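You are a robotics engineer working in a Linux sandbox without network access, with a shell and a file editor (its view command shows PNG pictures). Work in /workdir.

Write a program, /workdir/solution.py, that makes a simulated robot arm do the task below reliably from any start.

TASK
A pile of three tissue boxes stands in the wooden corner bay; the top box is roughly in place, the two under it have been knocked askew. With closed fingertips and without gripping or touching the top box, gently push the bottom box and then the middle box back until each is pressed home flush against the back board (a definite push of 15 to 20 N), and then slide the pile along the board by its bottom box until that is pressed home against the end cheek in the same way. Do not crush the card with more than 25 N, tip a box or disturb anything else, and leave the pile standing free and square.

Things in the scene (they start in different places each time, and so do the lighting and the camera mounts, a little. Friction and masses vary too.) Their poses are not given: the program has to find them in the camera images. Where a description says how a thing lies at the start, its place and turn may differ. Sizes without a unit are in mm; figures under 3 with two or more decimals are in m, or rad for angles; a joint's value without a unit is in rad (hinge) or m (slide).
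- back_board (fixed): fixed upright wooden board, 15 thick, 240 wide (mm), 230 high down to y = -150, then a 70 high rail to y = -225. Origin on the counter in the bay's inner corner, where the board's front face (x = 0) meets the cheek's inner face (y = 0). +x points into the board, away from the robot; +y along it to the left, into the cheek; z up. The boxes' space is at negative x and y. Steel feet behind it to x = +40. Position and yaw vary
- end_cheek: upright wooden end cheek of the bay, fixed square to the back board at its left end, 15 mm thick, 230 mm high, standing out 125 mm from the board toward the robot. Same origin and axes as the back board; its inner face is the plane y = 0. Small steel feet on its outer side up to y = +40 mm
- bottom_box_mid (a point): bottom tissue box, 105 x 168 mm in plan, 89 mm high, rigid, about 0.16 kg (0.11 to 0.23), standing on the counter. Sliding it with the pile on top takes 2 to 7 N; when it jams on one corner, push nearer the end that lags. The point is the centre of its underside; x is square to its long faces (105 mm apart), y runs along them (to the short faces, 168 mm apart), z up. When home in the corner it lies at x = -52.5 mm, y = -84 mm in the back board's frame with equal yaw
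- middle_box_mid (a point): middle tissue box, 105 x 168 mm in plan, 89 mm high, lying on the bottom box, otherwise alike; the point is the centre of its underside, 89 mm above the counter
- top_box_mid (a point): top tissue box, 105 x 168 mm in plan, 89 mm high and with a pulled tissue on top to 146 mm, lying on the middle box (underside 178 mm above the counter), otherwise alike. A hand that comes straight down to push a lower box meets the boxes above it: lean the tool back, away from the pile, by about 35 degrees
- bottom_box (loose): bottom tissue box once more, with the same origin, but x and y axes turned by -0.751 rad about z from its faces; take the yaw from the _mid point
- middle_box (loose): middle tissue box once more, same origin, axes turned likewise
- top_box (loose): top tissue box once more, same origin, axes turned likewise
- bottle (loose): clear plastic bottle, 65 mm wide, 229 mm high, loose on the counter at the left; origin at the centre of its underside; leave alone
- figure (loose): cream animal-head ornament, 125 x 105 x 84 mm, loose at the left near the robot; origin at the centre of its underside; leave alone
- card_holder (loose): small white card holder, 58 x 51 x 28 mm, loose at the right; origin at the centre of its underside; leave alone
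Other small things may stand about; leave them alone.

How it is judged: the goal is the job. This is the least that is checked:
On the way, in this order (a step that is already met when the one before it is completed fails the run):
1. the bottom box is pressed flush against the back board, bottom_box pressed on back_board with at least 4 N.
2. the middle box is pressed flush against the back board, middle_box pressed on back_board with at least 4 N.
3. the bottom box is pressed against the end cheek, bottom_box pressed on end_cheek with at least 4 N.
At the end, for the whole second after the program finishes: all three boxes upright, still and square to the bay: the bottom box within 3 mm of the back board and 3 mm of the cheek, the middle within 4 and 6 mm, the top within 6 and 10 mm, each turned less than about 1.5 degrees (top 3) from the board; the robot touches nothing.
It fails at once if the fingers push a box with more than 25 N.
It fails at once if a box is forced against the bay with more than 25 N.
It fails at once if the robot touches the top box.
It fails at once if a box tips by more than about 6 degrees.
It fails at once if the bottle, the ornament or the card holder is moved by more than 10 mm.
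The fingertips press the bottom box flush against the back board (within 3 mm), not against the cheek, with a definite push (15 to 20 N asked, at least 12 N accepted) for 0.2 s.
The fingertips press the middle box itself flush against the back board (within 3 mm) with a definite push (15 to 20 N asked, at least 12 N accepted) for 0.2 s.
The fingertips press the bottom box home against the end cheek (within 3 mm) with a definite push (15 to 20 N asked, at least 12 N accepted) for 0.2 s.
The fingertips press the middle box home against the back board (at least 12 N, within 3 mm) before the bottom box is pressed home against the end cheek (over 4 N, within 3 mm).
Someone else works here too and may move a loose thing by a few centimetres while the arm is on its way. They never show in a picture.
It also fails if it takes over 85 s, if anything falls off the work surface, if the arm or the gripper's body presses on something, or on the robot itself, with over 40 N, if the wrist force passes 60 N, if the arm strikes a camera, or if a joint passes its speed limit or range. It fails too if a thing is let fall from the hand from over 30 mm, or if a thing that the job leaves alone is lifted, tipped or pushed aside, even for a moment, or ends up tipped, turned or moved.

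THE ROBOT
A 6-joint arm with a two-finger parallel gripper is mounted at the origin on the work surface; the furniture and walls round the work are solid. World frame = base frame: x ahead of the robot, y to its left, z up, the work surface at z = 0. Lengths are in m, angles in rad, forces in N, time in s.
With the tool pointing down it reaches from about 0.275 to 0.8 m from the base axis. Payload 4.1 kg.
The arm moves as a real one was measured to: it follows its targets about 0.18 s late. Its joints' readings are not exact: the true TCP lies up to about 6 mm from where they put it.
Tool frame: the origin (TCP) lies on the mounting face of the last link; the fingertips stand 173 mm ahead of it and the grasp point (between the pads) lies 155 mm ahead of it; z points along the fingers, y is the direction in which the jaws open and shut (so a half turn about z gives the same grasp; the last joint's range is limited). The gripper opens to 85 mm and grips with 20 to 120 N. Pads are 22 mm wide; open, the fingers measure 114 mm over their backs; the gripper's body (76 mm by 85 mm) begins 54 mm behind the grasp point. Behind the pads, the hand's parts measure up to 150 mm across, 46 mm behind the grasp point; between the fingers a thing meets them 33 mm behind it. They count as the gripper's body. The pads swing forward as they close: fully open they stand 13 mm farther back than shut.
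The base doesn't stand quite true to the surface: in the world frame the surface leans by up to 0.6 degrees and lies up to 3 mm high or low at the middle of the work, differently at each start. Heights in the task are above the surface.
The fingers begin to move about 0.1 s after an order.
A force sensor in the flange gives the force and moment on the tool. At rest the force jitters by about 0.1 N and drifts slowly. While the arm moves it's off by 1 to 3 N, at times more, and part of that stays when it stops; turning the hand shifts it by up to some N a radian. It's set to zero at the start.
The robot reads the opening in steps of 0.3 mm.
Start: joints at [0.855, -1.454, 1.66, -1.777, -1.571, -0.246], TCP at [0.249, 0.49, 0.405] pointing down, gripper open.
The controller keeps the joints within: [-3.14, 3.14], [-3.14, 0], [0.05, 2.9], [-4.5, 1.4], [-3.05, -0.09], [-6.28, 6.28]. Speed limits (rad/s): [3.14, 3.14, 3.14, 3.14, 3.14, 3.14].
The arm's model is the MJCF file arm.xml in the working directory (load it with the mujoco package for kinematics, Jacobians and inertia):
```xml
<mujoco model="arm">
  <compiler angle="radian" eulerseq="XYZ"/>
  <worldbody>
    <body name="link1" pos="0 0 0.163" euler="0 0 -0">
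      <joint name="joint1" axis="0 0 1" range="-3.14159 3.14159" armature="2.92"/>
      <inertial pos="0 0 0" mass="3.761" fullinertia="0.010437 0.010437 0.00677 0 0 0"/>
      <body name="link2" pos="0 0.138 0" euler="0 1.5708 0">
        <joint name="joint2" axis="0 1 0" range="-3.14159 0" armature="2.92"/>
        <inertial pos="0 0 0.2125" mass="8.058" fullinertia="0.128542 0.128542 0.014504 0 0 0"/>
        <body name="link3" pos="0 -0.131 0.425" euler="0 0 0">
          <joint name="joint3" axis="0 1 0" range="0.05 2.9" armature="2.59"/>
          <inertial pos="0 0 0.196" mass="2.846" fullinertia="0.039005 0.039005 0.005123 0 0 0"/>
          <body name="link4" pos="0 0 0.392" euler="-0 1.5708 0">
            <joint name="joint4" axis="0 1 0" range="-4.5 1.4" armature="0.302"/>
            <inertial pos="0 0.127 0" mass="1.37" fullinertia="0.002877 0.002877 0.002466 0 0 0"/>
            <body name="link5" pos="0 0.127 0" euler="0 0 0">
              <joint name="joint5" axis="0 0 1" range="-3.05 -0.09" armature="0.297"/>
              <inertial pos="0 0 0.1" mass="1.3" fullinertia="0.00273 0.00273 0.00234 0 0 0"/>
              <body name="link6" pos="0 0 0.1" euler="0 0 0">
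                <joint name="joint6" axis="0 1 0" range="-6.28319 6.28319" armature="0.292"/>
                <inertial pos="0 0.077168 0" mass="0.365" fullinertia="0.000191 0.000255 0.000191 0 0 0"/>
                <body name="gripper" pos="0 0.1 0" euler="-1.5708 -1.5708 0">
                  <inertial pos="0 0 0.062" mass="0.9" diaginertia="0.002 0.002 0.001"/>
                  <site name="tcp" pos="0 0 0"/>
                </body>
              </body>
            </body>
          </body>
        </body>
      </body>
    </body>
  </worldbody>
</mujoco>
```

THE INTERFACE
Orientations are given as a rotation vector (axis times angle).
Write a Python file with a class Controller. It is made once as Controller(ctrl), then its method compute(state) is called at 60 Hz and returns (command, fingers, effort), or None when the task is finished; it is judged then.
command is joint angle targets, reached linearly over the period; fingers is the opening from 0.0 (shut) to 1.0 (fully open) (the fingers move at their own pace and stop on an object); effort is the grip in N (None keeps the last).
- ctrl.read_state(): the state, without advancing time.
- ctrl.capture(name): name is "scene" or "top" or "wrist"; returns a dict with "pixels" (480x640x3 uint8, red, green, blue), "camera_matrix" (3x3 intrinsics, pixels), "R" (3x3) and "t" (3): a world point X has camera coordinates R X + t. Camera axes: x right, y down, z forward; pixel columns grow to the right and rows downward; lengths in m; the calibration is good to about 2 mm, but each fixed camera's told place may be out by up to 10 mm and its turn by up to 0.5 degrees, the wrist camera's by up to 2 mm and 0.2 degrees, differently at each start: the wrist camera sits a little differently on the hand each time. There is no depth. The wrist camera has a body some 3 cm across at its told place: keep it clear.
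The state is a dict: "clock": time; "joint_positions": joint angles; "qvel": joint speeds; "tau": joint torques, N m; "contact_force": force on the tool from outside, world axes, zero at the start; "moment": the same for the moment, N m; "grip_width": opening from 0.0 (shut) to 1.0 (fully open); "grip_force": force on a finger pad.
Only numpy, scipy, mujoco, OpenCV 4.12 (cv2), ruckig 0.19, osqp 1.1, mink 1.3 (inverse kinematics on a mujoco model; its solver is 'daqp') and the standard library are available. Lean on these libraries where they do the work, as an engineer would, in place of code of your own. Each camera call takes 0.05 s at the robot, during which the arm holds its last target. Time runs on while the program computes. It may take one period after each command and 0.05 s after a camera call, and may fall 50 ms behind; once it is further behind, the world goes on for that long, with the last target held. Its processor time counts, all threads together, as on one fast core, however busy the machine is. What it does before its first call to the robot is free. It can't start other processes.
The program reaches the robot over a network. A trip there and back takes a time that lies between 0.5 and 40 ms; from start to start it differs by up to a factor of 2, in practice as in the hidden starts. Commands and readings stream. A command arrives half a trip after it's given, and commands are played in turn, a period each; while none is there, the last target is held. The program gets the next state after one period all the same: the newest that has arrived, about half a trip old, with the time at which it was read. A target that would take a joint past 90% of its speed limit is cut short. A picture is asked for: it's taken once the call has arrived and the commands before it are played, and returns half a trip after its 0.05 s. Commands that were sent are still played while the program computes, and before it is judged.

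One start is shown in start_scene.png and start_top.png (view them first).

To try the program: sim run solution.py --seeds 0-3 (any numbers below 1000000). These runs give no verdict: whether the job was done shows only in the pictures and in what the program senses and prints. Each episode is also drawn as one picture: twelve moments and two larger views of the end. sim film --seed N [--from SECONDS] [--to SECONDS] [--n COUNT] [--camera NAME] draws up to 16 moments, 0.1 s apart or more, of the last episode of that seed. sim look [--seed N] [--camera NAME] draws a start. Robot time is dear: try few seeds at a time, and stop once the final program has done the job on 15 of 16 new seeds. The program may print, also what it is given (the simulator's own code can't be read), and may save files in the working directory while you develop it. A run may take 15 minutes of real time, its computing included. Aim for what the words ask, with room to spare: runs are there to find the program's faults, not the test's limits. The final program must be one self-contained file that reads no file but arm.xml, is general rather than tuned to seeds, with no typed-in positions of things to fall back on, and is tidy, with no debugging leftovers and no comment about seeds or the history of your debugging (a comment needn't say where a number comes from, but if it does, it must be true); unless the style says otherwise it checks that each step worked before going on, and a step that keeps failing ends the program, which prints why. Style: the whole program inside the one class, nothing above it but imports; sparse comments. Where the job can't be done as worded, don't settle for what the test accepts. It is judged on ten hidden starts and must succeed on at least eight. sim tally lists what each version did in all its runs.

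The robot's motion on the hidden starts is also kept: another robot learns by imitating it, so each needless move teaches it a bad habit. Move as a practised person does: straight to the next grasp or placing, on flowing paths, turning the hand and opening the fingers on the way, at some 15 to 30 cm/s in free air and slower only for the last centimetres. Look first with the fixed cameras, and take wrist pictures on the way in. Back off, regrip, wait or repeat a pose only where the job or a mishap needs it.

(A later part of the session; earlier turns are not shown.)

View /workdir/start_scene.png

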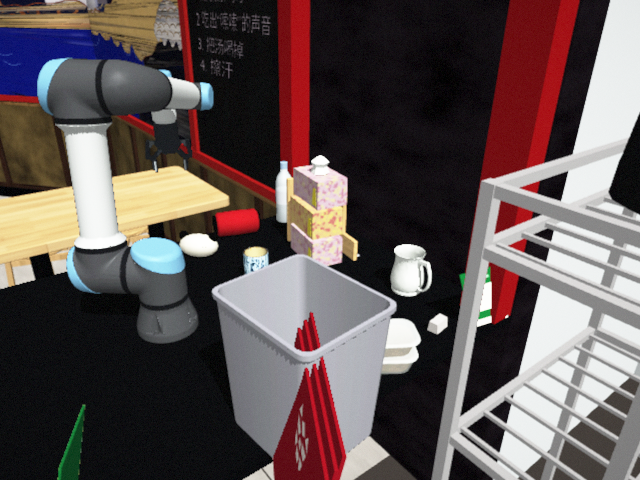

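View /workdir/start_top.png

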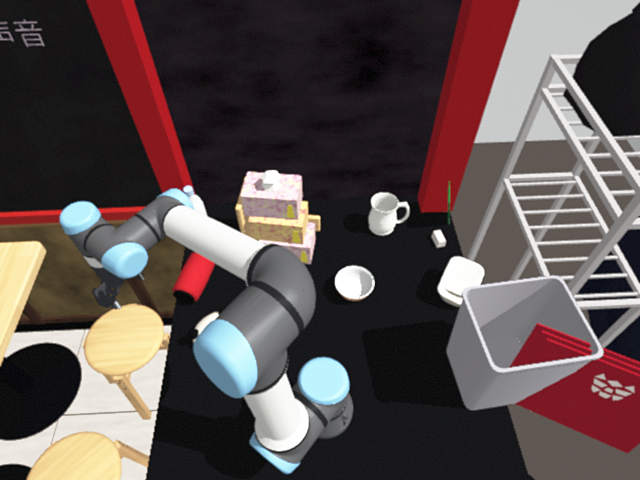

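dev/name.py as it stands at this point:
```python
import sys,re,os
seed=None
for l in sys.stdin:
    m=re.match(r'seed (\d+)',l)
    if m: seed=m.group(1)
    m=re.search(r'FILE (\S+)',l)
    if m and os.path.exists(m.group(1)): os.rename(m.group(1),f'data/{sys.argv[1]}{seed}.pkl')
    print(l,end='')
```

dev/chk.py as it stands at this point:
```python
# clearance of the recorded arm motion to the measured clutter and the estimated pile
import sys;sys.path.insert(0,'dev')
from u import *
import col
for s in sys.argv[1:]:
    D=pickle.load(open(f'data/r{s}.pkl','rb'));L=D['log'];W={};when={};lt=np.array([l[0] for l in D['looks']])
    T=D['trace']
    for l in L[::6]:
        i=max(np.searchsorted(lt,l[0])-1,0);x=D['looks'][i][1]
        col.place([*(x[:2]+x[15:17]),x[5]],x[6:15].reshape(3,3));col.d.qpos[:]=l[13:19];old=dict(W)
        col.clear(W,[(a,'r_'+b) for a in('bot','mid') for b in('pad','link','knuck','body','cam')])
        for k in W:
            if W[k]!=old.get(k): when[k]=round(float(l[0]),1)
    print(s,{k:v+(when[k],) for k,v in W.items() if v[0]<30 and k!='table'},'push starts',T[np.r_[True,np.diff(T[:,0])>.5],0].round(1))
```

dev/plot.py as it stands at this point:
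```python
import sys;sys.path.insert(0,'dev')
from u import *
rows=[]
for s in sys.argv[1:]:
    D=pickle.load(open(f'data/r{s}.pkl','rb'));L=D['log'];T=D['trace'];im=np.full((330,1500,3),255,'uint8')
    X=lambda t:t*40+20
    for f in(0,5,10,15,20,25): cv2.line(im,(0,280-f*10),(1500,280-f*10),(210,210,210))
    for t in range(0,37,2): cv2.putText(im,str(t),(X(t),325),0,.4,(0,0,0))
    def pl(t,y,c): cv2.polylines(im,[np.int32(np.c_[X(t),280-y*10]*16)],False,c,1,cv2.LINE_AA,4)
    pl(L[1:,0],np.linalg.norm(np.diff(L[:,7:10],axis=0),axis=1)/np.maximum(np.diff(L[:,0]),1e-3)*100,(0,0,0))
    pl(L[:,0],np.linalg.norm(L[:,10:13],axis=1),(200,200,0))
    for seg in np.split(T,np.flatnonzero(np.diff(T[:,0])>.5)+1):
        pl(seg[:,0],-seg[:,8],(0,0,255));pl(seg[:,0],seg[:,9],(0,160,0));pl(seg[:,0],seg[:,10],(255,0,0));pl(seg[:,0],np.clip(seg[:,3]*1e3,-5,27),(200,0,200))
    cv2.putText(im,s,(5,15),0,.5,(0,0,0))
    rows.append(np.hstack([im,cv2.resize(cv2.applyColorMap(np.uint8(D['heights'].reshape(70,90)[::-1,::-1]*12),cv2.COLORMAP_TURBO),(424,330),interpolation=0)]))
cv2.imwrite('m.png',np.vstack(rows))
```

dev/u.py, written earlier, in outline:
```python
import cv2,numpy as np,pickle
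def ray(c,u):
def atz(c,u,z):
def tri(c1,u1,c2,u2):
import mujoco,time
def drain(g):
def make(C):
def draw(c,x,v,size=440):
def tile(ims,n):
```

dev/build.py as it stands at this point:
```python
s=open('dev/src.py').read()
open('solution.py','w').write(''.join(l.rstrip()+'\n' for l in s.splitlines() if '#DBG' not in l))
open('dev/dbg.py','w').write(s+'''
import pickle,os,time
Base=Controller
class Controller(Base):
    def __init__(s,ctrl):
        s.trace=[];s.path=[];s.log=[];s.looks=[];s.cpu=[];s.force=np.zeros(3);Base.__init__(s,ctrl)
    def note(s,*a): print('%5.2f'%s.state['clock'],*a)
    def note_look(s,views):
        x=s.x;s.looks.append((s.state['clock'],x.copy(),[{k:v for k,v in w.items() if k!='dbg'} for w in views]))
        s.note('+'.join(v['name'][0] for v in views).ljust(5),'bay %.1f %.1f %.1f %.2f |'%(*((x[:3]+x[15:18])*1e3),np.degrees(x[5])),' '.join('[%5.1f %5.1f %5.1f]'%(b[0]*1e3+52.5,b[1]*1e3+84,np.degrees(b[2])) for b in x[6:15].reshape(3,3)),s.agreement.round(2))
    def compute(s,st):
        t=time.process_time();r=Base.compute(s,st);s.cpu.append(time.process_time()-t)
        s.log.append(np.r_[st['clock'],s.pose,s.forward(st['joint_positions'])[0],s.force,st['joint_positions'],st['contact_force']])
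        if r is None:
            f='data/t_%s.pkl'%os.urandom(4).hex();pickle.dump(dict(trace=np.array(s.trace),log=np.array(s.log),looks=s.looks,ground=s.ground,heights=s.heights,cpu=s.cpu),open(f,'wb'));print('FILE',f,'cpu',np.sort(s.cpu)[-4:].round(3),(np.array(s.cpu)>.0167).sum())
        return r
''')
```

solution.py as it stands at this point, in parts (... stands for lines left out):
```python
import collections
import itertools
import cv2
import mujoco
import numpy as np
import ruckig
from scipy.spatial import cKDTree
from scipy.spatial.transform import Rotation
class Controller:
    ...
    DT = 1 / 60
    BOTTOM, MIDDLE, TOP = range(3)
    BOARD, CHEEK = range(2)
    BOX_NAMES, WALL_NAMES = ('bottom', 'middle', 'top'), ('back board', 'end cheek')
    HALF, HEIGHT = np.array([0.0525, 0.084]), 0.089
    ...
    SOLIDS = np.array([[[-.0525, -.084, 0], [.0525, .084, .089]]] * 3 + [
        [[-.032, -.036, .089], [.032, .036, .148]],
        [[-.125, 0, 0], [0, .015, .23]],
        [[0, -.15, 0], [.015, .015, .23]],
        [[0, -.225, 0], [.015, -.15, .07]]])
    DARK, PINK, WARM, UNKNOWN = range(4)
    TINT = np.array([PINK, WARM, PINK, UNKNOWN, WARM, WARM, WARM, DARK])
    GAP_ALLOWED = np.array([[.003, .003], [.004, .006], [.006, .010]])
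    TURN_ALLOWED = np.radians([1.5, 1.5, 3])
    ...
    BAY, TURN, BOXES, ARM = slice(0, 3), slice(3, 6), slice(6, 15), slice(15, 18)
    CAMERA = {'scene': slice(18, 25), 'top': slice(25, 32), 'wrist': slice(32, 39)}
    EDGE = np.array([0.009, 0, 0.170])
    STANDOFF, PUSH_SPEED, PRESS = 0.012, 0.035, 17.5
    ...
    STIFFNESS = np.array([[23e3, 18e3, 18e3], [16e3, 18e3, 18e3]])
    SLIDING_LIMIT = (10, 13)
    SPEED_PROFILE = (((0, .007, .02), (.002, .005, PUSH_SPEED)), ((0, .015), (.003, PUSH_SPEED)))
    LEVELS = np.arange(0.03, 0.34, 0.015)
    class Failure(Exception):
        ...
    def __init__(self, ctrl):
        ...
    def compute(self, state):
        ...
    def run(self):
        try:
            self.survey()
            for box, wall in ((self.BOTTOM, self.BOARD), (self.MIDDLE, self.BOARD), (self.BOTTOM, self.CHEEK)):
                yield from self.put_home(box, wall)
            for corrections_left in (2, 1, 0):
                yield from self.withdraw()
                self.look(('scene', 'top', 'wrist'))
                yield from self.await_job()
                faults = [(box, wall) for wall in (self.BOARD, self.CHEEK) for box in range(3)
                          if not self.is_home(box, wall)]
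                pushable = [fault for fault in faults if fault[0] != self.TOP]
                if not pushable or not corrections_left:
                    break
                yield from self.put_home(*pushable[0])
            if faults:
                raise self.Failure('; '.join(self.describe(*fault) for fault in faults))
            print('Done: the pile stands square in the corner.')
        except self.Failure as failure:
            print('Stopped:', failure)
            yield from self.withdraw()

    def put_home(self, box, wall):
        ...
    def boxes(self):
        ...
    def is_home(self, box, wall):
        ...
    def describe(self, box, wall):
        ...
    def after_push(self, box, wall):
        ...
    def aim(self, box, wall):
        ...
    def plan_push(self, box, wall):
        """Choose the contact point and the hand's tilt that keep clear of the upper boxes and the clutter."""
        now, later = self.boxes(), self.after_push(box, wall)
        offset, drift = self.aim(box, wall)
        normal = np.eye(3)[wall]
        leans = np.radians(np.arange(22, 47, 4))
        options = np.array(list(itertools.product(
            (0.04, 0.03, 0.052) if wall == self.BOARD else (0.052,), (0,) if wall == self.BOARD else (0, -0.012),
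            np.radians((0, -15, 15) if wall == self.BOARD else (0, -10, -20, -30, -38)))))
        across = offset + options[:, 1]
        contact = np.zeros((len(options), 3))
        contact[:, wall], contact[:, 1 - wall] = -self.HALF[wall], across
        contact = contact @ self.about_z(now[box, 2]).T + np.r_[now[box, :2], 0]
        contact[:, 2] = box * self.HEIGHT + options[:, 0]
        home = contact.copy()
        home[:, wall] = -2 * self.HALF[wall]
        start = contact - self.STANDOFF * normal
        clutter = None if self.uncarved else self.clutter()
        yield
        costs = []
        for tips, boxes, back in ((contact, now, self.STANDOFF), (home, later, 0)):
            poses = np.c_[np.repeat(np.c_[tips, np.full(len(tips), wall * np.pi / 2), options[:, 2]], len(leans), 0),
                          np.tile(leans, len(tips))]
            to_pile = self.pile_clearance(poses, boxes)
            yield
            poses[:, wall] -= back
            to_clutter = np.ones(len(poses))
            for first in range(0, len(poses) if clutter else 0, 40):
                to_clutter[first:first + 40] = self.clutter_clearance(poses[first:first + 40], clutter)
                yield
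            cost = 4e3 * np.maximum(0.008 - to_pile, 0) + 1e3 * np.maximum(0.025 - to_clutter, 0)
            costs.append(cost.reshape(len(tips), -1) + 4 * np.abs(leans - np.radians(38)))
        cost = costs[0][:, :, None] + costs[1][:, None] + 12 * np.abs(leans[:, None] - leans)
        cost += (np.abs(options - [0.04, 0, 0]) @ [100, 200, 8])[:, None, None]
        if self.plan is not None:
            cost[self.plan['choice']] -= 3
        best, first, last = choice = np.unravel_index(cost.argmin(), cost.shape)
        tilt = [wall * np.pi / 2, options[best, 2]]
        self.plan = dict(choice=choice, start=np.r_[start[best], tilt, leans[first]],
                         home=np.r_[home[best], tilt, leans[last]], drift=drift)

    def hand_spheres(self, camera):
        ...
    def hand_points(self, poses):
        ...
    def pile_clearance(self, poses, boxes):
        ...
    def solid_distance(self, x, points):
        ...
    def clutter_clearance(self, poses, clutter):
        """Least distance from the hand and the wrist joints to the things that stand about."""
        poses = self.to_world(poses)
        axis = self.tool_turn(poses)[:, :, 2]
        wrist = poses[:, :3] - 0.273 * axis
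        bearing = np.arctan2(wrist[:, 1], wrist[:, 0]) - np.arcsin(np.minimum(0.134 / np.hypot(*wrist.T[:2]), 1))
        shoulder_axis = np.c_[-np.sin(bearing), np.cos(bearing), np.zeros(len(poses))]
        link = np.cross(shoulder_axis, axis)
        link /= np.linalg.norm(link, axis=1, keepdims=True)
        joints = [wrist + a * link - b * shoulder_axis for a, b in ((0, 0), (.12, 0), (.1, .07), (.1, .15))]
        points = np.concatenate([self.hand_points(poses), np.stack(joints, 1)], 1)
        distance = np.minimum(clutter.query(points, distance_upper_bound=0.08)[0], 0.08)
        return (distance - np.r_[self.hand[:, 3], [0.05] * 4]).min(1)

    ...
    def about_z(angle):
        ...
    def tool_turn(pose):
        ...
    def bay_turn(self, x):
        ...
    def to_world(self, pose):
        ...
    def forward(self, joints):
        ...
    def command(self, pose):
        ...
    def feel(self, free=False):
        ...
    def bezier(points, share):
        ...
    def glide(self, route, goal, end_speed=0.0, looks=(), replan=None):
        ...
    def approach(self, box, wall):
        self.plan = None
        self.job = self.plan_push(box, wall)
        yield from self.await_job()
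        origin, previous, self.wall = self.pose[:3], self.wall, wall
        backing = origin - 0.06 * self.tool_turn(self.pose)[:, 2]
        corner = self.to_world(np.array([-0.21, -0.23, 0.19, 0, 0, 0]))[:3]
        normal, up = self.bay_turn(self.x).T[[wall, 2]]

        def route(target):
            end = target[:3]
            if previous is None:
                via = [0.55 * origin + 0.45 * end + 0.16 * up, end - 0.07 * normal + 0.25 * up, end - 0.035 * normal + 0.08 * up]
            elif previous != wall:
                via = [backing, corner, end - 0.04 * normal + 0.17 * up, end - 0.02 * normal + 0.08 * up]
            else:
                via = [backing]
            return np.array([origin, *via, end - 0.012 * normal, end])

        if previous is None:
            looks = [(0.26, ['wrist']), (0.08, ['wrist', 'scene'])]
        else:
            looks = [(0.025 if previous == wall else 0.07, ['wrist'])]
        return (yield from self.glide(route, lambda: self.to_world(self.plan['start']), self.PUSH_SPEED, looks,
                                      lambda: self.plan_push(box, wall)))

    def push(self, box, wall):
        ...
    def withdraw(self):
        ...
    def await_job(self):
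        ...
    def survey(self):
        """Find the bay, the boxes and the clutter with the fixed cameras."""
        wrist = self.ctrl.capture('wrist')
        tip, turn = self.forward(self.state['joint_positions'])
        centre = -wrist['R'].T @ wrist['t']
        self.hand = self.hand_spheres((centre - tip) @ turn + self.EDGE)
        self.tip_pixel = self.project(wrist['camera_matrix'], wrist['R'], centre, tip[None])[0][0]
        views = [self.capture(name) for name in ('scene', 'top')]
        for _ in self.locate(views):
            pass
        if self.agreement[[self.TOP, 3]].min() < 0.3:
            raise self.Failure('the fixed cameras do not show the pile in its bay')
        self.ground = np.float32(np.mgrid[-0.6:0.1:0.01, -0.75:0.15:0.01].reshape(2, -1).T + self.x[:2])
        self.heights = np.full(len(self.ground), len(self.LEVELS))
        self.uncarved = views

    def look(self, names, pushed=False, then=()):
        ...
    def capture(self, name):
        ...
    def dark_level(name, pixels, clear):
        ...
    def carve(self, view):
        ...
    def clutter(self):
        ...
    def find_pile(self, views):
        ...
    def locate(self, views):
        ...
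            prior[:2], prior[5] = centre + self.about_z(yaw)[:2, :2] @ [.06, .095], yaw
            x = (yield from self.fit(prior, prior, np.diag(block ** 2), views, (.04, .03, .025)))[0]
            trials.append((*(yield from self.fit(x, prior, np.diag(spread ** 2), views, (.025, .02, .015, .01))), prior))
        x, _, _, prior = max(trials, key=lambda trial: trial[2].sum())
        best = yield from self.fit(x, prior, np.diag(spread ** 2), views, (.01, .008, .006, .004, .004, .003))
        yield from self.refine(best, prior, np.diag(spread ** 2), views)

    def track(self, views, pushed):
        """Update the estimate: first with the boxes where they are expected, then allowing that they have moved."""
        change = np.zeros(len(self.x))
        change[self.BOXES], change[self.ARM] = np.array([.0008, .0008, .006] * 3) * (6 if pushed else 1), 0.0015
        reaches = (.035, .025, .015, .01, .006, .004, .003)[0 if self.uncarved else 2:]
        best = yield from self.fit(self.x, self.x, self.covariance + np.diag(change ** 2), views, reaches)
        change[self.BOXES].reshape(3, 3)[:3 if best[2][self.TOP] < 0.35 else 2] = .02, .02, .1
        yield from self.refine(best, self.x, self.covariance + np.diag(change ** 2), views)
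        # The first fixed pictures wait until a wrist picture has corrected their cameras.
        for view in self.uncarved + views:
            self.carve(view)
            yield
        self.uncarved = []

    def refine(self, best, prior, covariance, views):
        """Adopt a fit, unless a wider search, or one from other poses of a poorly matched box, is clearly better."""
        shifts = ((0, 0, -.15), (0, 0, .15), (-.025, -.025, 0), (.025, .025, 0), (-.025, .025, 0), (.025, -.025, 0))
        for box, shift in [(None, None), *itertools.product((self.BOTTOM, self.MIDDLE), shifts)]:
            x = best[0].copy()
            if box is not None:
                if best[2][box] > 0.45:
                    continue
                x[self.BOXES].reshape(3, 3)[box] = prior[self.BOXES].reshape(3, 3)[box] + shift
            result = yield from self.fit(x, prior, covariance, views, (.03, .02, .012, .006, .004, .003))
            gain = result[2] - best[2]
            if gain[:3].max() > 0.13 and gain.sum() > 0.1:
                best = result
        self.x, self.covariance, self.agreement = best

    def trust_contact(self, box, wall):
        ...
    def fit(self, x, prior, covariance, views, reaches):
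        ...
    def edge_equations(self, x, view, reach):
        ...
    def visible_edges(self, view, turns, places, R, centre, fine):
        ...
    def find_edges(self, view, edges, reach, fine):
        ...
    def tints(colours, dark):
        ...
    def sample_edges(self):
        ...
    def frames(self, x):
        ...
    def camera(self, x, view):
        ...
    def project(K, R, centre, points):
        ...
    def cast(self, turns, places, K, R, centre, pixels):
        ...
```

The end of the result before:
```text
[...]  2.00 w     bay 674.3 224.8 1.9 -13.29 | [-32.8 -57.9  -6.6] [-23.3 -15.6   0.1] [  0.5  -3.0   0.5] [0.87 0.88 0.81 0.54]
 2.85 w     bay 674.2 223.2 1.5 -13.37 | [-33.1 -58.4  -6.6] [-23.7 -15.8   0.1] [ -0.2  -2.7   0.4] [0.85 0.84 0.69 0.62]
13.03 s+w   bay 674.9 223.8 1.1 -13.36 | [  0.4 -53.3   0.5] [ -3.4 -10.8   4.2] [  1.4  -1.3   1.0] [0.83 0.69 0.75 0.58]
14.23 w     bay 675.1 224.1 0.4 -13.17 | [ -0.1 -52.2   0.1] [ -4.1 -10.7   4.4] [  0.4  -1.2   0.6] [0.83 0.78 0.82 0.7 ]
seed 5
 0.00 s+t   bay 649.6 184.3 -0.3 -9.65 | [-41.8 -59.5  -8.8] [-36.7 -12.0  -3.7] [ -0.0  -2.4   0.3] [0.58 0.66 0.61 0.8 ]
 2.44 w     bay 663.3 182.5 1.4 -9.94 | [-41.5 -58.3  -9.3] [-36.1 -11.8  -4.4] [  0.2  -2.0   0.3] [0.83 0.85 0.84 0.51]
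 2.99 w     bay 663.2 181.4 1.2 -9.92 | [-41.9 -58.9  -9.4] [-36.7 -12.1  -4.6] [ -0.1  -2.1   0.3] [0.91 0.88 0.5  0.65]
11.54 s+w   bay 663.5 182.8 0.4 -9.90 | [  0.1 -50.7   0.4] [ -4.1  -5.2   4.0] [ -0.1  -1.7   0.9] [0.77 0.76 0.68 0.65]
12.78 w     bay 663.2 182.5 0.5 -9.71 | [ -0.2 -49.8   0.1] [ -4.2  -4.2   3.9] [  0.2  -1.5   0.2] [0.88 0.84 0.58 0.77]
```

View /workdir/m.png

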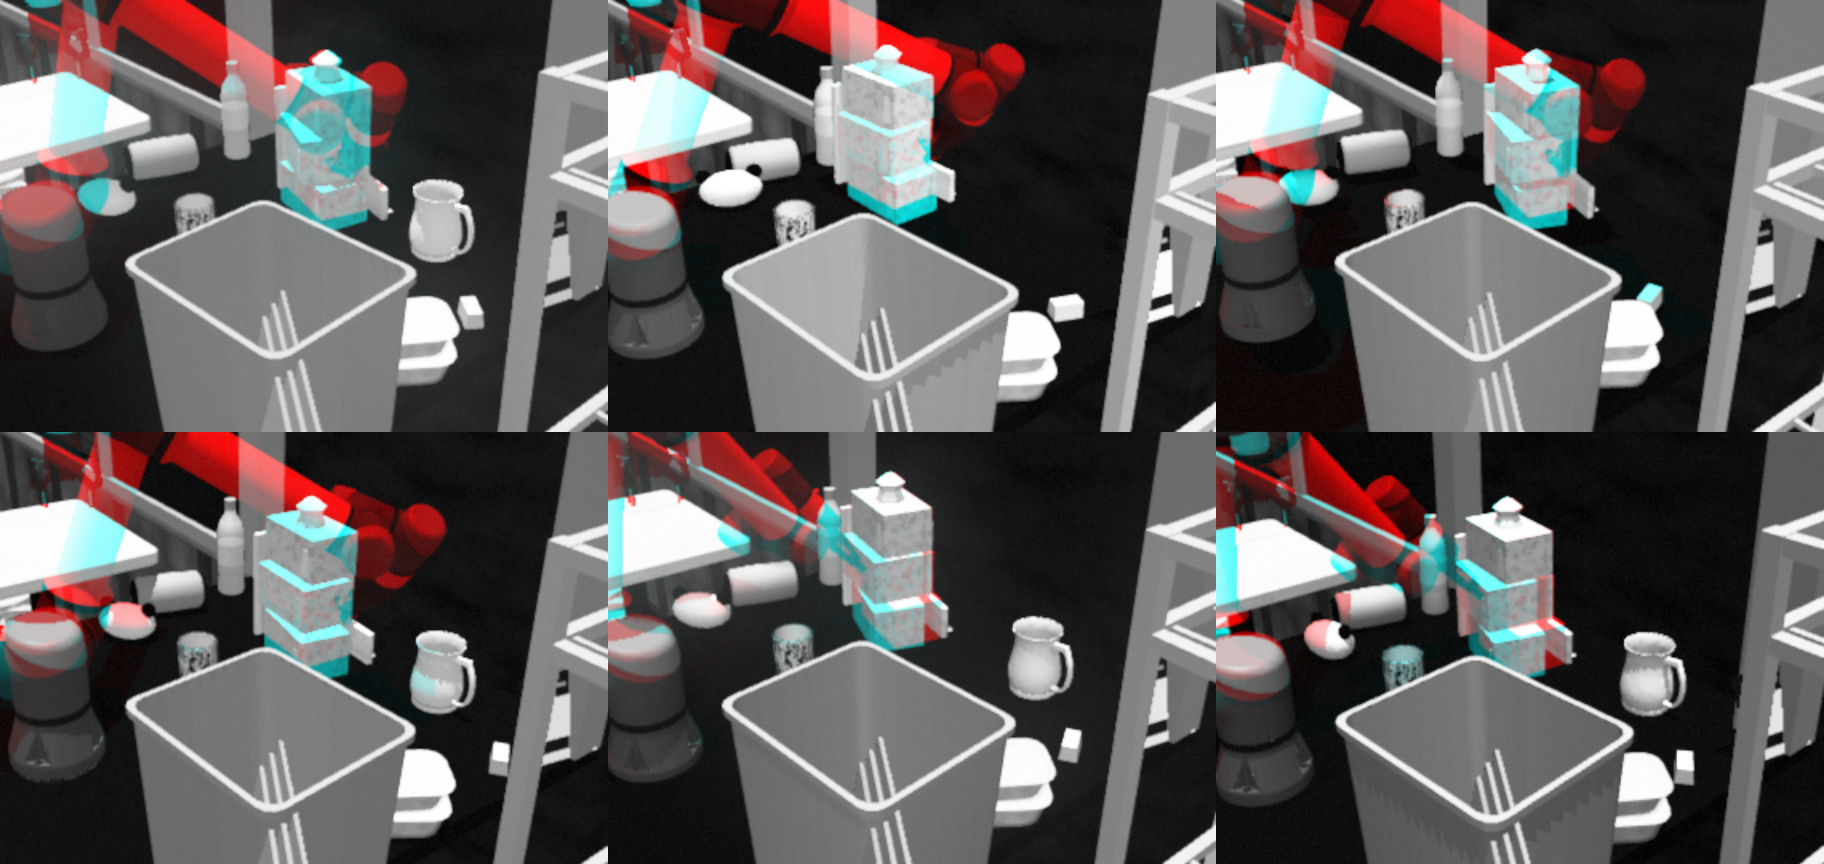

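```bash
cd /workdir; sim run dev/dbg.py --seeds 4-7 | python dev/name.py r; python dev/chk.py 4 5 6 7; python dev/plot.py 4 5 6 7
cat > dev/moved.py <<'E'
import sys;sys.path.insert(0,'dev')
from u import *
from dbg import Controller
class Ctrl:
    def read_state(s): return dict(clock=0,joint_positions=Q0,contact_force=np.zeros(3))
for sd in sys.argv[1:]:
    D=pickle.load(open(f'data/r{sd}.pkl','rb'));c=Controller(Ctrl());c.carve=lambda v:None;c.note_look=lambda v:None;K=D['looks']
    drain(c.locate(K[0][2]));x0,P0=c.x.copy(),c.covariance.copy();ref=K[2][1]
    for when in(1,2):
      for which in([0],[1],[0,1,2]):
        out=[]
        for d in((.03,0,0),(-.02,0,0),(0,.03,0),(0,-.03,0),(.025,.025,.1)):
            c.x,c.covariance,c.uncarved=x0.copy(),P0.copy(),[0]
            for k in(1,2):
                if k==when: c.x[6:15].reshape(3,3)[which]+=d
                drain(c.track(K[k][2],False))
            e=c.x-ref;out.append('%4.0f/%2.0f'%(np.abs(e[[6,7,9,10]]).max()*1e3,np.abs(e[:2]+e[15:17]).max()*1e3))
        print(sd,when,which,*out)
E
python dev/moved.py 4 5 6 7
```

View /workdir/m.png

```text
seed 4: ran (27.63 s, 0.05 s of it while the program computed)
  peaks (forces smoothed over 0.04 s; joint_speed as a share of its limit): {'wrist_N': 17.27, 'joint_speed': 0.55}
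  printed:
     0.00 s+t   bay 654.9 227.1 -0.0 -13.02 | [-33.2 -59.2  -6.2] [-23.9 -16.5   0.5] [  0.3  -3.8   0.5] [0.75 0.67 0.8  0.77]
     0.32 plan 0 0 off -12 z 40 roll 0 lean 38 38 drift 0.00 clear [  11. 1000.   11. 1000.]
     2.07 w     bay 674.3 224.8 1.9 -13.29 | [-32.9 -57.9  -6.6] [-23.3 -15.6   0.1] [  0.4  -3.0   0.5] [0.87 0.86 0.82 0.55]
     2.15 plan 0 0 off -13 z 52 roll -15 lean 34 38 drift 0.00 clear [11. 30. 11. 19.]
     3.03 w+s   bay 674.4 223.3 1.5 -13.36 | [-33.1 -58.4  -6.5] [-23.6 -15.8   0.1] [  0.1  -3.3   0.5] [0.8  0.81 0.8  0.76]
     3.10 plan 0 0 off -13 z 52 roll -15 lean 34 38 drift 0.00 clear [11. 30. 11. 19.]
     9.65 pressed 0 0 time 6.1 over 0.2 dist 46.2 peak 17.2 [-16.6  -1.4   3.6] [46.4  0.   0.5]
    10.02 s+w   bay 674.9 223.9 1.1 -13.36 | [  0.4 -53.6   0.6] [ -3.2 -11.1   4.2] [  1.4  -1.7   1.0] [0.84 0.71 0.75 0.58]
    10.03 beyond -0.3
    10.10 plan 1 0 off 30 z 40 roll 0 lean 38 38 drift 0.00 clear [12. 30. 12. 30.]
    11.20 w     bay 675.2 224.2 0.2 -13.17 | [ -0.0 -52.5   0.1] [ -3.8 -11.2   4.4] [  0.5  -1.6   0.7] [0.8  0.77 0.84 0.72]
    11.27 plan 1 0 off 32 z 40 roll 0 lean 38 38 drift 0.00 clear [12. 30. 12. 30.]
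    16.33 pressed 1 0 time 4.8 over 0.2 dist 17.2 peak 17.4 [-16.3  -2.3   3.5] [17.4 -0.1  0.7]
    16.70 s+w   bay 675.3 223.8 -0.1 -13.18 | [ -0.0 -52.3   0.4] [  0.4 -13.8   0.5] [  0.9  -4.0   0.3] [0.86 0.65 0.86 0.8 ]
    16.72 beyond -0.8
    16.78 plan 0 1 off -14 z 52 roll 0 lean 30 38 drift 0.01 clear [ 9. 24. 11. 29.]
    19.05 w     bay 675.6 223.2 0.8 -13.10 | [ -0.1 -52.4   0.2] [  0.3 -15.1   0.0] [  0.4  -4.3   0.1] [0.58 0.85 0.75 0.82]
    19.12 plan 0 1 off -14 z 52 roll 0 lean 30 38 drift 0.01 clear [ 9. 24. 11. 29.]
    23.87 pressed 0 1 time 4.2 over 0.6 dist 63.4 peak 17.2 [-16.8  -2.7   2. ] [64.1 -0.4  0.1]
    24.23 s+w   bay 676.1 223.5 0.5 -13.13 | [ -0.3  -0.0   0.2] [ -0.0   0.1  -0.1] [  1.4   0.5   0.2] [0.89 0.84 0.72 0.67]
    24.25 beyond -0.9
    26.27 s+t+w bay 675.9 222.6 0.4 -13.14 | [ -0.2  -0.4   0.1] [ -0.0  -0.2  -0.1] [  0.4  -0.2  -0.0] [0.83 0.77 0.71 0.6 ]
    Done: the pile stands square in the corner.
    FILE data/t_03411ee7.pkl cpu [0.022 0.024 0.026 0.247] 7
seed 5: ran (27.83 s, 0.07 s of it while the program computed)
  peaks (forces smoothed over 0.04 s; joint_speed as a share of its limit): {'wrist_N': 16.8, 'joint_speed': 0.59}
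  printed:
     0.00 s+t   bay 649.6 184.3 -0.3 -9.65 | [-41.8 -59.5  -8.8] [-36.7 -12.0  -3.7] [ -0.0  -2.4   0.3] [0.58 0.66 0.61 0.8 ]
     0.35 plan 0 0 off -18 z 40 roll 0 lean 38 38 drift 0.00 clear [  10. 1000.   11. 1000.]
     2.23 w     bay 663.3 182.5 1.4 -9.95 | [-41.5 -58.3  -9.3] [-36.1 -11.8  -4.4] [  0.2  -2.0   0.3] [0.83 0.84 0.84 0.53]
     2.31 plan 0 0 off -18 z 52 roll 0 lean 34 38 drift 0.00 clear [ 7. 25. 11.  4.]
     3.19 w+s   bay 663.2 181.7 1.0 -9.89 | [-41.8 -59.0  -9.3] [-36.6 -12.1  -4.6] [ -0.3  -2.5   0.3] [0.71 0.79 0.74 0.76]
     3.26 plan 0 0 off -18 z 52 roll 0 lean 34 38 drift 0.00 clear [ 7. 25. 11.  4.]
     9.72 pressed 0 0 time 6.0 over -1.1 dist 56.0 peak 16.9 [-16.2  -1.9   3.5] [54.9 -0.   0.7]
    10.10 s+w   bay 663.5 183.1 0.5 -9.86 | [  0.1 -51.0   0.4] [ -4.1  -5.3   4.0] [  0.1  -1.5   0.8] [0.8  0.78 0.69 0.66]
    10.12 beyond -1.3
    10.18 plan 1 0 off 30 z 40 roll 0 lean 38 38 drift 0.00 clear [12. 30. 12. 30.]
    11.34 w     bay 663.3 182.7 0.5 -9.68 | [ -0.2 -50.1   0.1] [ -4.1  -4.4   3.9] [  0.2  -1.5   0.3] [0.87 0.86 0.51 0.76]
    11.41 plan 1 0 off 30 z 40 roll 0 lean 38 38 drift 0.00 clear [12. 30. 12. 30.]
    16.29 pressed 1 0 time 4.7 over -0.4 dist 16.8 peak 17.2 [-16.4  -2.2   3.4] [16.4 -0.   0.7]
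    16.68 s+w   bay 663.1 182.3 0.3 -9.66 | [ -0.1 -50.2   0.5] [  0.3  -6.0   0.5] [  0.5  -2.7   0.1] [0.77 0.72 0.74 0.8 ]
    16.69 beyond -1.6
    16.76 plan 0 1 off -14 z 52 roll 0 lean 38 38 drift 0.01 clear [14. 30. 11. 30.]
    19.04 w     bay 663.4 182.9 0.5 -9.57 | [ -0.2 -49.9   0.3] [  0.2  -7.3   0.0] [  0.1  -3.1  -0.0] [0.83 0.85 0.78 0.83]
    19.11 plan 0 1 off -14 z 52 roll 0 lean 38 38 drift 0.01 clear [14. 30. 11. 30.]
    24.02 pressed 0 1 time 4.4 over 1.4 dist 60.1 peak 17.1 [-16.7  -2.8   2.1] [61.5 -0.3  0.2]
    24.41 s+w   bay 663.5 183.5 0.2 -9.59 | [ -0.4  -0.1   0.7] [ -0.1  -0.2   0.2] [  0.2  -0.0  -0.0] [0.8  0.76 0.5  0.75]
    24.43 beyond -1.0
    26.46 s+t+w bay 663.6 182.9 -0.2 -9.54 | [ -0.6  -0.5   0.1] [ -0.7  -0.8   0.1] [ -0.4  -0.8   0.1] [0.8  0.77 0.7  0.73]
    Done: the pile stands square in the corner.
    FILE data/t_0b2c0a4a.pkl cpu [0.028 0.029 0.033 0.279] 8
seed 6: ran (28.13 s, 0.17 s of it while the program computed)
  peaks (forces smoothed over 0.04 s; joint_speed as a share of its limit): {'wrist_N': 16.82, 'joint_speed': 0.55}
  printed:
     0.00 s+t   bay 675.6 166.9 0.2 -7.74 | [-28.4 -53.0  -2.6] [-28.2 -20.3   7.4] [ -1.2  -1.1   0.8] [0.82 0.71 0.76 0.78]
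     0.45 plan 0 0 off 3 z 40 roll 0 lean 42 42 drift 0.00 clear [  16. 1000.   16. 1000.]
     2.41 w     bay 681.9 158.0 4.4 -7.66 | [-28.4 -52.1  -3.4] [-27.3 -19.8   6.9] [ -0.4  -0.7   0.3] [0.76 0.9  0.69 0.38]
     2.49 plan 0 0 off -0 z 52 roll 0 lean 30 38 drift 0.00 clear [ 8. 22.  6. -2.]
     3.38 w+s   bay 681.7 157.3 3.6 -7.84 | [-28.2 -52.1  -3.4] [-27.4 -20.0   7.1] [ -0.9  -1.0   0.3] [0.89 0.84 0.83 0.82]
     3.44 plan 0 0 off -0 z 52 roll 0 lean 30 38 drift 0.00 clear [ 7. 21.  6. -2.]
     9.93 pressed 0 0 time 6.0 over 0.1 dist 40.2 peak 17.0 [-16.4  -1.8   3.4] [40.3 -0.   0.6]
    10.31 s+w   bay 681.4 157.9 2.7 -7.84 | [ -0.2 -49.4   0.2] [ -8.2 -17.4   8.6] [  0.3  -0.1   0.1] [0.86 0.7  0.82 0.57]
    10.32 beyond 0.4
    10.39 plan 1 0 off 35 z 40 roll 0 lean 38 38 drift 0.00 clear [10. 30. 11. 30.]
    11.45 w     bay 681.4 157.7 2.7 -7.83 | [ -0.2 -48.9   0.1] [ -8.6 -17.5   9.2] [ -0.1  -0.3   0.2] [0.9  0.85 0.78 0.73]
    11.52 plan 1 0 off 35 z 40 roll 0 lean 38 38 drift 0.00 clear [10. 30. 11. 30.]
    16.75 pressed 1 0 time 5.0 over 0.1 dist 25.9 peak 17.2 [-16.6  -0.8   3.7] [26.   0.   0.6]
    17.13 s+w   bay 681.4 157.5 2.5 -7.82 | [ -0.2 -49.2   0.5] [  0.5 -25.3   0.3] [  0.6  -7.2   0.1] [0.82 0.76 0.79 0.84]
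    17.15 beyond 0.7
    17.22 plan 0 1 off -14 z 52 roll 0 lean 34 38 drift 0.01 clear [12. 30. 11. 30.]
    19.48 w     bay 682.6 156.7 2.4 -7.75 | [ -0.1 -49.0   0.3] [  0.3 -26.9  -0.0] [  0.2  -8.7  -0.0] [0.83 0.85 0.84 0.77]
    19.55 plan 0 1 off -14 z 52 roll 0 lean 34 38 drift 0.01 clear [12. 30. 11. 30.]
    24.32 pressed 0 1 time 4.2 over 0.5 dist 61.6 peak 17.4 [-17.2  -2.5   1. ] [62.1 -0.2 -0. ]
    24.70 s+w   bay 683.7 157.0 1.3 -7.78 | [ -0.7  -0.1   0.3] [ -0.7   0.3  -0.0] [  1.6   0.0   0.3] [0.84 0.79 0.8  0.74]
    24.72 beyond 0.5
    26.76 s+t+w bay 683.5 156.3 1.1 -7.77 | [ -0.6  -0.2   0.1] [ -0.8  -0.2   0.0] [ -0.5   0.2   0.3] [0.81 0.7  0.58 0.73]
    Done: the pile stands square in the corner.
    FILE data/t_057211c2.pkl cpu [0.02  0.021 0.025 0.519] 5
seed 7: ran (27.77 s, 0.06 s of it while the program computed)
  peaks (forces smoothed over 0.04 s; joint_speed as a share of its limit): {'wrist_N': 17.15, 'joint_speed': 0.57}
  printed:
     0.00 s+t   bay 620.4 262.3 0.2 -10.71 | [-39.2 -49.8   7.6] [-26.2 -19.7  -2.8] [ -0.8  -6.8   0.4] [0.65 0.75 0.67 0.66]
     0.34 plan 0 0 off 35 z 40 roll 0 lean 38 38 drift 0.00 clear [  10. 1000.   11. 1000.]
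     1.94 w     bay 629.2 256.5 3.4 -9.71 | [-38.6 -46.4   6.2] [-24.7 -17.0  -4.6] [  0.6  -4.5  -0.6] [0.91 0.82 0.77 0.49]
     2.02 plan 0 0 off 35 z 52 roll -15 lean 38 38 drift 0.00 clear [10. 26. 11. 30.]
     2.98 w+s   bay 629.9 255.6 3.6 -10.17 | [-38.6 -45.8   6.7] [-25.3 -16.9  -4.3] [ -0.2  -4.9  -0.3] [0.72 0.8  0.76 0.58]
     3.04 plan 0 0 off 35 z 52 roll -15 lean 38 38 drift 0.00 clear [10. 27. 11. 30.]
    10.12 pressed 0 0 time 6.6 over 0.6 dist 54.3 peak 17.1 [-16.3   0.3   3.5] [54.9  0.   0.7]
    10.51 s+w   bay 630.2 255.9 3.5 -10.23 | [ -0.1 -52.6  -0.3] [ -3.4 -24.0  -2.9] [  0.0  -6.5   1.0] [0.73 0.82 0.81 0.58]
    10.53 beyond 0.4
    10.59 plan 1 0 off 2 z 40 roll 0 lean 38 38 drift 0.30 clear [13. 30. 11. 30.]
    11.52 w     bay 630.7 255.8 3.2 -10.42 | [ -0.2 -52.4  -0.0] [ -3.6 -23.8  -2.7] [ -0.6  -6.7   1.4] [0.91 0.79 0.53 0.6 ]
    11.58 plan 1 0 off 3 z 40 roll 0 lean 38 38 drift 0.30 clear [13. 30. 11. 30.]
    16.60 pressed 1 0 time 4.8 over -0.2 dist 15.9 peak 17.4 [-16.8  -2.2   3.7] [15.8 -0.1  0.8]
    16.98 s+w   bay 630.8 255.7 3.6 -10.41 | [ -0.1 -53.2   0.2] [  0.4 -20.6   0.1] [ -0.9  -5.6   1.6] [0.74 0.71 0.83 0.79]
    17.00 beyond 0.4
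    17.07 plan 0 1 off -14 z 52 roll 0 lean 30 42 drift 0.01 clear [ 9. 11. 17.  4.]
    19.29 w     bay 631.8 253.6 4.8 -10.40 | [  0.2 -52.6   0.0] [ -0.0 -20.9  -0.0] [ -1.4  -5.8   1.5] [0.86 0.85 0.75 0.77]
    19.36 plan 0 1 off -14 z 52 roll 0 lean 30 42 drift 0.01 clear [ 9. 12. 17.  5.]
    23.96 pressed 0 1 time 4.0 over -0.1 dist 64.7 peak 17.6 [-17.   -2.7   2. ] [64.6 -0.3  0.1]
    24.34 s+w   bay 632.2 253.9 4.2 -10.43 | [  0.0   0.3   0.1] [ -0.2   0.3  -0.1] [ -0.4  -0.0   0.1] [0.7  0.68 0.71 0.62]
    24.36 beyond -0.4
    26.40 s+t+w bay 632.4 253.8 4.2 -10.43 | [ -0.0  -0.4   0.1] [ -0.3  -0.4  -0.1] [ -2.9  -0.0   0.5] [0.8  0.74 0.62 0.6 ]
    Done: the pile stands square in the corner.
    FILE data/t_4c0fd36b.pkl cpu [0.026 0.027 0.037 0.37 ] 8
seed 4 drawn, picture: /workdir/pics/film_27_4.png
seed 5 drawn, picture: /workdir/pics/film_27_5.png
seed 6 drawn, picture: /workdir/pics/film_27_6.png
seed 7 drawn, picture: /workdir/pics/film_27_7.png
4 run
4 {'cheek': (17, 'knuck', 16.6), 'rail': (20, 'knuck', 22.0), 'top': (9, 'cam', 22.9)} push starts [ 3.6 11.5 19.6]
5 {'cheek': (19, 'knuck', 14.8), 'rail': (19, 'knuck', 21.9), 'top': (11, 'cam', 22.9)} push starts [ 3.7 11.6 19.6]
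6 {'mug': (11, 'body', 20.2), 'cheek': (18, 'knuck', 15.7), 'rail': (21, 'knuck', 22.4), 'top': (4, 'cam', 23.1)} push starts [ 3.9 11.7 20.1]
7 {'cheek': (29, 'knuck', 8.6), 'rail': (18, 'knuck', 22.7), 'top': (12, 'cam', 8.8)} push starts [ 3.5 11.8 19.9]
4 1 [0]   22/22    0/ 0    0/ 0    0/ 0   21/21
4 1 [1]    0/ 0    0/ 0    0/ 0    1/ 0    0/ 0
4 1 [0, 1, 2]   30/30    0/ 0    0/ 0    0/ 0    0/ 0
4 2 [0]    0/ 0    0/ 0    1/ 0    1/ 0    0/ 0
4 2 [1]    1/ 0    0/ 0    0/ 0    1/ 0    0/ 0
4 2 [0, 1, 2]    0/ 0    0/ 0    0/ 0    0/ 0    0/ 0
5 1 [0]    1/ 1    0/ 0    1/ 1    0/ 0    1/ 1
5 1 [1]    1/ 1    0/ 0    1/ 0    1/ 0    1/ 1
5 1 [0, 1, 2]   31/31   21/19    1/ 0    1/ 0    0/ 0
5 2 [0]    1/ 0    1/ 0    1/ 0    1/ 0    1/ 0
5 2 [1]    1/ 0    1/ 0    0/ 0    1/ 0    0/ 0
5 2 [0, 1, 2]    1/ 0    1/ 0    1/ 0    1/ 0    1/ 0
6 1 [0]    0/ 0    0/ 0    0/ 0    0/ 0    0/ 0
6 1 [1]    0/ 0    0/ 0    1/ 1    1/ 1    0/ 0
6 1 [0, 1, 2]   30/29   20/19    1/ 1   21/ 1    1/ 1
6 2 [0]    0/ 0    0/ 0    0/ 0    0/ 0    0/ 0
6 2 [1]    1/ 0    0/ 0    0/ 0    1/ 0    0/ 0
6 2 [0, 1, 2]    1/ 0    1/ 0    0/ 0    2/ 1    1/ 0
7 1 [0]    0/ 1    1/ 0    0/ 1    0/ 0    1/ 1
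7 1 [1]    0/ 0    1/ 0    0/ 1    1/ 0    0/ 0
7 1 [0, 1, 2]   30/28    1/ 0    1/ 1    1/ 2   12/12
7 2 [0]    1/ 0    1/ 0    1/ 0    0/ 0    1/ 0
7 2 [1]    1/ 0    1/ 0    1/ 0    1/ 0    1/ 0
7 2 [0, 1, 2]    1/ 0    1/ 0    1/ 0    0/ 0    1/ 0
```

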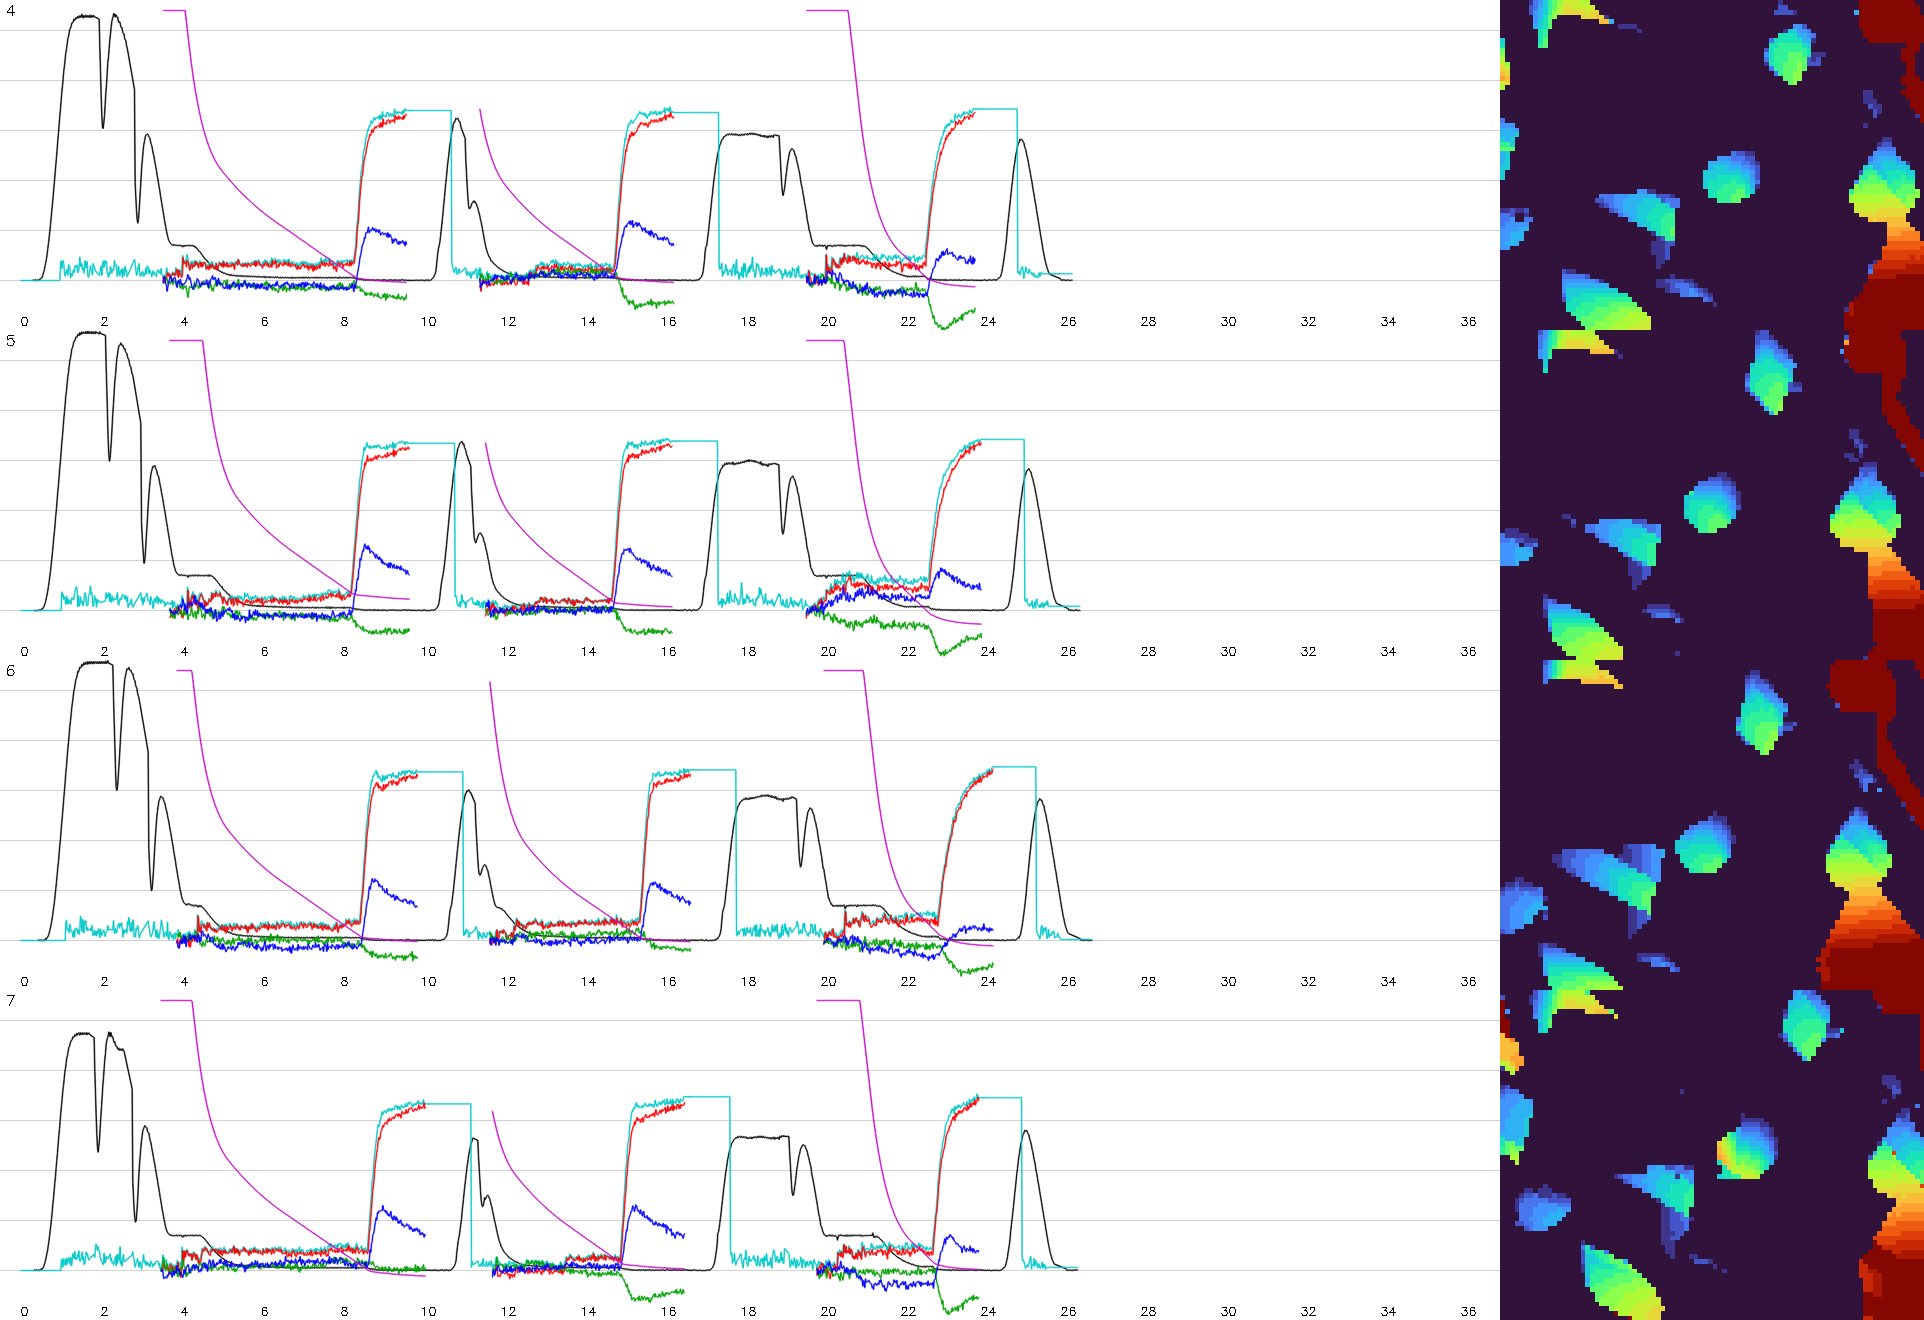

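```bash
cd /workdir; python - <<'E'
s=open('dev/src.py').read()
a=s.index("    def track(");b=s.index("    def refine(")
s=s[:a]+'''    def track(self, views, pushed):
        """Update the estimate: first with the boxes where they are expected, then allowing that they have moved."""
        prior, covariance = self.surveyed or (self.x, self.covariance)
        reaches = (.035, .025, .015, .01, .006, .004, .003)[0 if self.surveyed else 2:]
        # A wrist picture alone can't tell a moved pile from the fixed cameras' error: keep the survey until both look.
        if len(views) > 1:
            self.surveyed = None
        change = np.zeros(len(prior))
        change[self.BOXES], change[self.ARM] = np.array([.0008, .0008, .006] * 3) * (6 if pushed else 1), 0.0015
        best = yield from self.fit(self.x, prior, covariance + np.diag(change ** 2), views, reaches)
        change[self.BOXES].reshape(3, 3)[:3 if best[2][self.TOP] < 0.55 else 2] = .02, .02, .1
        yield from self.refine(best, prior, covariance + np.diag(change ** 2), views)
        # The first fixed pictures wait until a wrist picture has corrected their cameras.
        for view in self.uncarved + views:
            self.carve(view)
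            yield
        self.uncarved = []

'''+s[b:]
s=s.replace("        self.uncarved = views\n","        self.uncarved, self.surveyed = views, (self.x, self.covariance)\n")
s=s.replace("best[2][self.TOP] < 0.55 else","best[2][self.TOP] < (0.55 if len(views) > 1 else 0.35) else")
s=s.replace("""        change[self.BOXES].reshape(3, 3)[:3 if best[2][self.TOP] < (0.55 if len(views) > 1 else 0.35) else 2] = .02, .02, .1
""","""        top_moved = best[2][self.TOP] < (0.55 if len(views) > 1 else 0.35)
        change[self.BOXES].reshape(3, 3)[:3 if top_moved else 2] = .02, .02, .1
""")
s=s.replace("4e3 * np.maximum(0.008 - to_pile, 0)","7e3 * np.maximum(0.009 - to_pile, 0)")
s=s.replace("[0.05] * 4","[0.045] * 4")
s=s.replace("len(poses) if clutter else 0","0 if clutter is None else len(poses)")
s=s.replace("""        return (yield from self.glide(route, lambda: self.to_world(self.plan['start']), self.PUSH_SPEED, looks,
                                      lambda: self.plan_push(box, wall)))
""","""        trouble = yield from self.glide(route, lambda: self.to_world(self.plan['start']), self.PUSH_SPEED, looks,
                                        lambda: self.plan_push(box, wall))
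        if not trouble and self.agreement[box] < 0.35:
            return f'the pictures do not show the {self.BOX_NAMES[box]} box clearly'
        return trouble
""")
s=s.replace("""        self.plan = None
        self.job = self.plan_push""","""        yield from self.await_job()
        self.plan = None
        self.job = self.plan_push""")
open('dev/src.py','w').write(s)
s=open('dev/moved.py').read().replace("c.x,c.covariance,c.uncarved=x0.copy(),P0.copy(),[0]","c.x,c.covariance,c.uncarved=x0.copy(),P0.copy(),[0];c.surveyed=(c.x,c.covariance)").replace("if k==when: c.x[6:15].reshape(3,3)[which]+=d","if k==when:\n                    c.x[6:15].reshape(3,3)[which]+=d\n                    if k==2: c.surveyed[0][6:15].reshape(3,3)[which]+=d")
open('dev/moved.py','w').write(s)
E
python dev/build.py; python dev/moved.py 4 5 6 7
```

```text
4 1 [0]    0/ 0    0/ 1    0/ 1    0/ 0    1/ 1
4 1 [1]    0/ 0    0/ 1    1/ 1    0/ 0    1/ 1
4 1 [0, 1, 2]    1/ 1    0/ 0    0/ 1    4/ 0    0/ 0
4 2 [0]    0/ 0    0/ 1    0/ 1    0/ 0    1/ 1
4 2 [1]    0/ 0    0/ 1    1/ 1    0/ 0    1/ 1
4 2 [0, 1, 2]    1/ 1    0/ 0    0/ 1    4/ 0    0/ 0
5 1 [0]    0/ 0    0/ 0    0/ 0    0/ 0    0/ 0
5 1 [1]    0/ 0    0/ 0    0/ 1    0/ 0    0/ 0
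5 1 [0, 1, 2]    0/ 0    0/ 0    1/ 1    0/ 0    1/ 1
5 2 [0]    0/ 0    0/ 0    0/ 0    0/ 0    0/ 0
5 2 [1]    0/ 0    0/ 0    0/ 1    0/ 0    0/ 0
5 2 [0, 1, 2]    0/ 0    0/ 0    1/ 1    0/ 0    1/ 1
6 1 [0]    1/ 1    1/ 1    1/ 1    1/ 1    1/ 1
6 1 [1]    1/ 1    1/ 1    1/ 1    1/ 1    1/ 1
6 1 [0, 1, 2]    1/ 1    1/ 1    1/ 1    2/ 1    1/ 1
6 2 [0]    1/ 1    1/ 1    1/ 1    1/ 1    1/ 1
6 2 [1]    1/ 1    1/ 1    1/ 1    1/ 1    1/ 1
6 2 [0, 1, 2]    1/ 1    1/ 1    1/ 1    2/ 1    1/ 1
7 1 [0]    1/ 1    1/ 1    1/ 1    1/ 1    1/ 1
7 1 [1]    1/ 1    1/ 1    0/ 1    1/ 1    1/ 1
7 1 [0, 1, 2]    1/ 1    1/ 1    0/ 1    1/ 1    1/ 1
7 2 [0]    1/ 1    1/ 1    1/ 1    1/ 1    1/ 1
7 2 [1]    1/ 1    1/ 1    0/ 1    1/ 1    1/ 1
7 2 [0, 1, 2]    1/ 1    1/ 1    0/ 1    1/ 1    1/ 1
```

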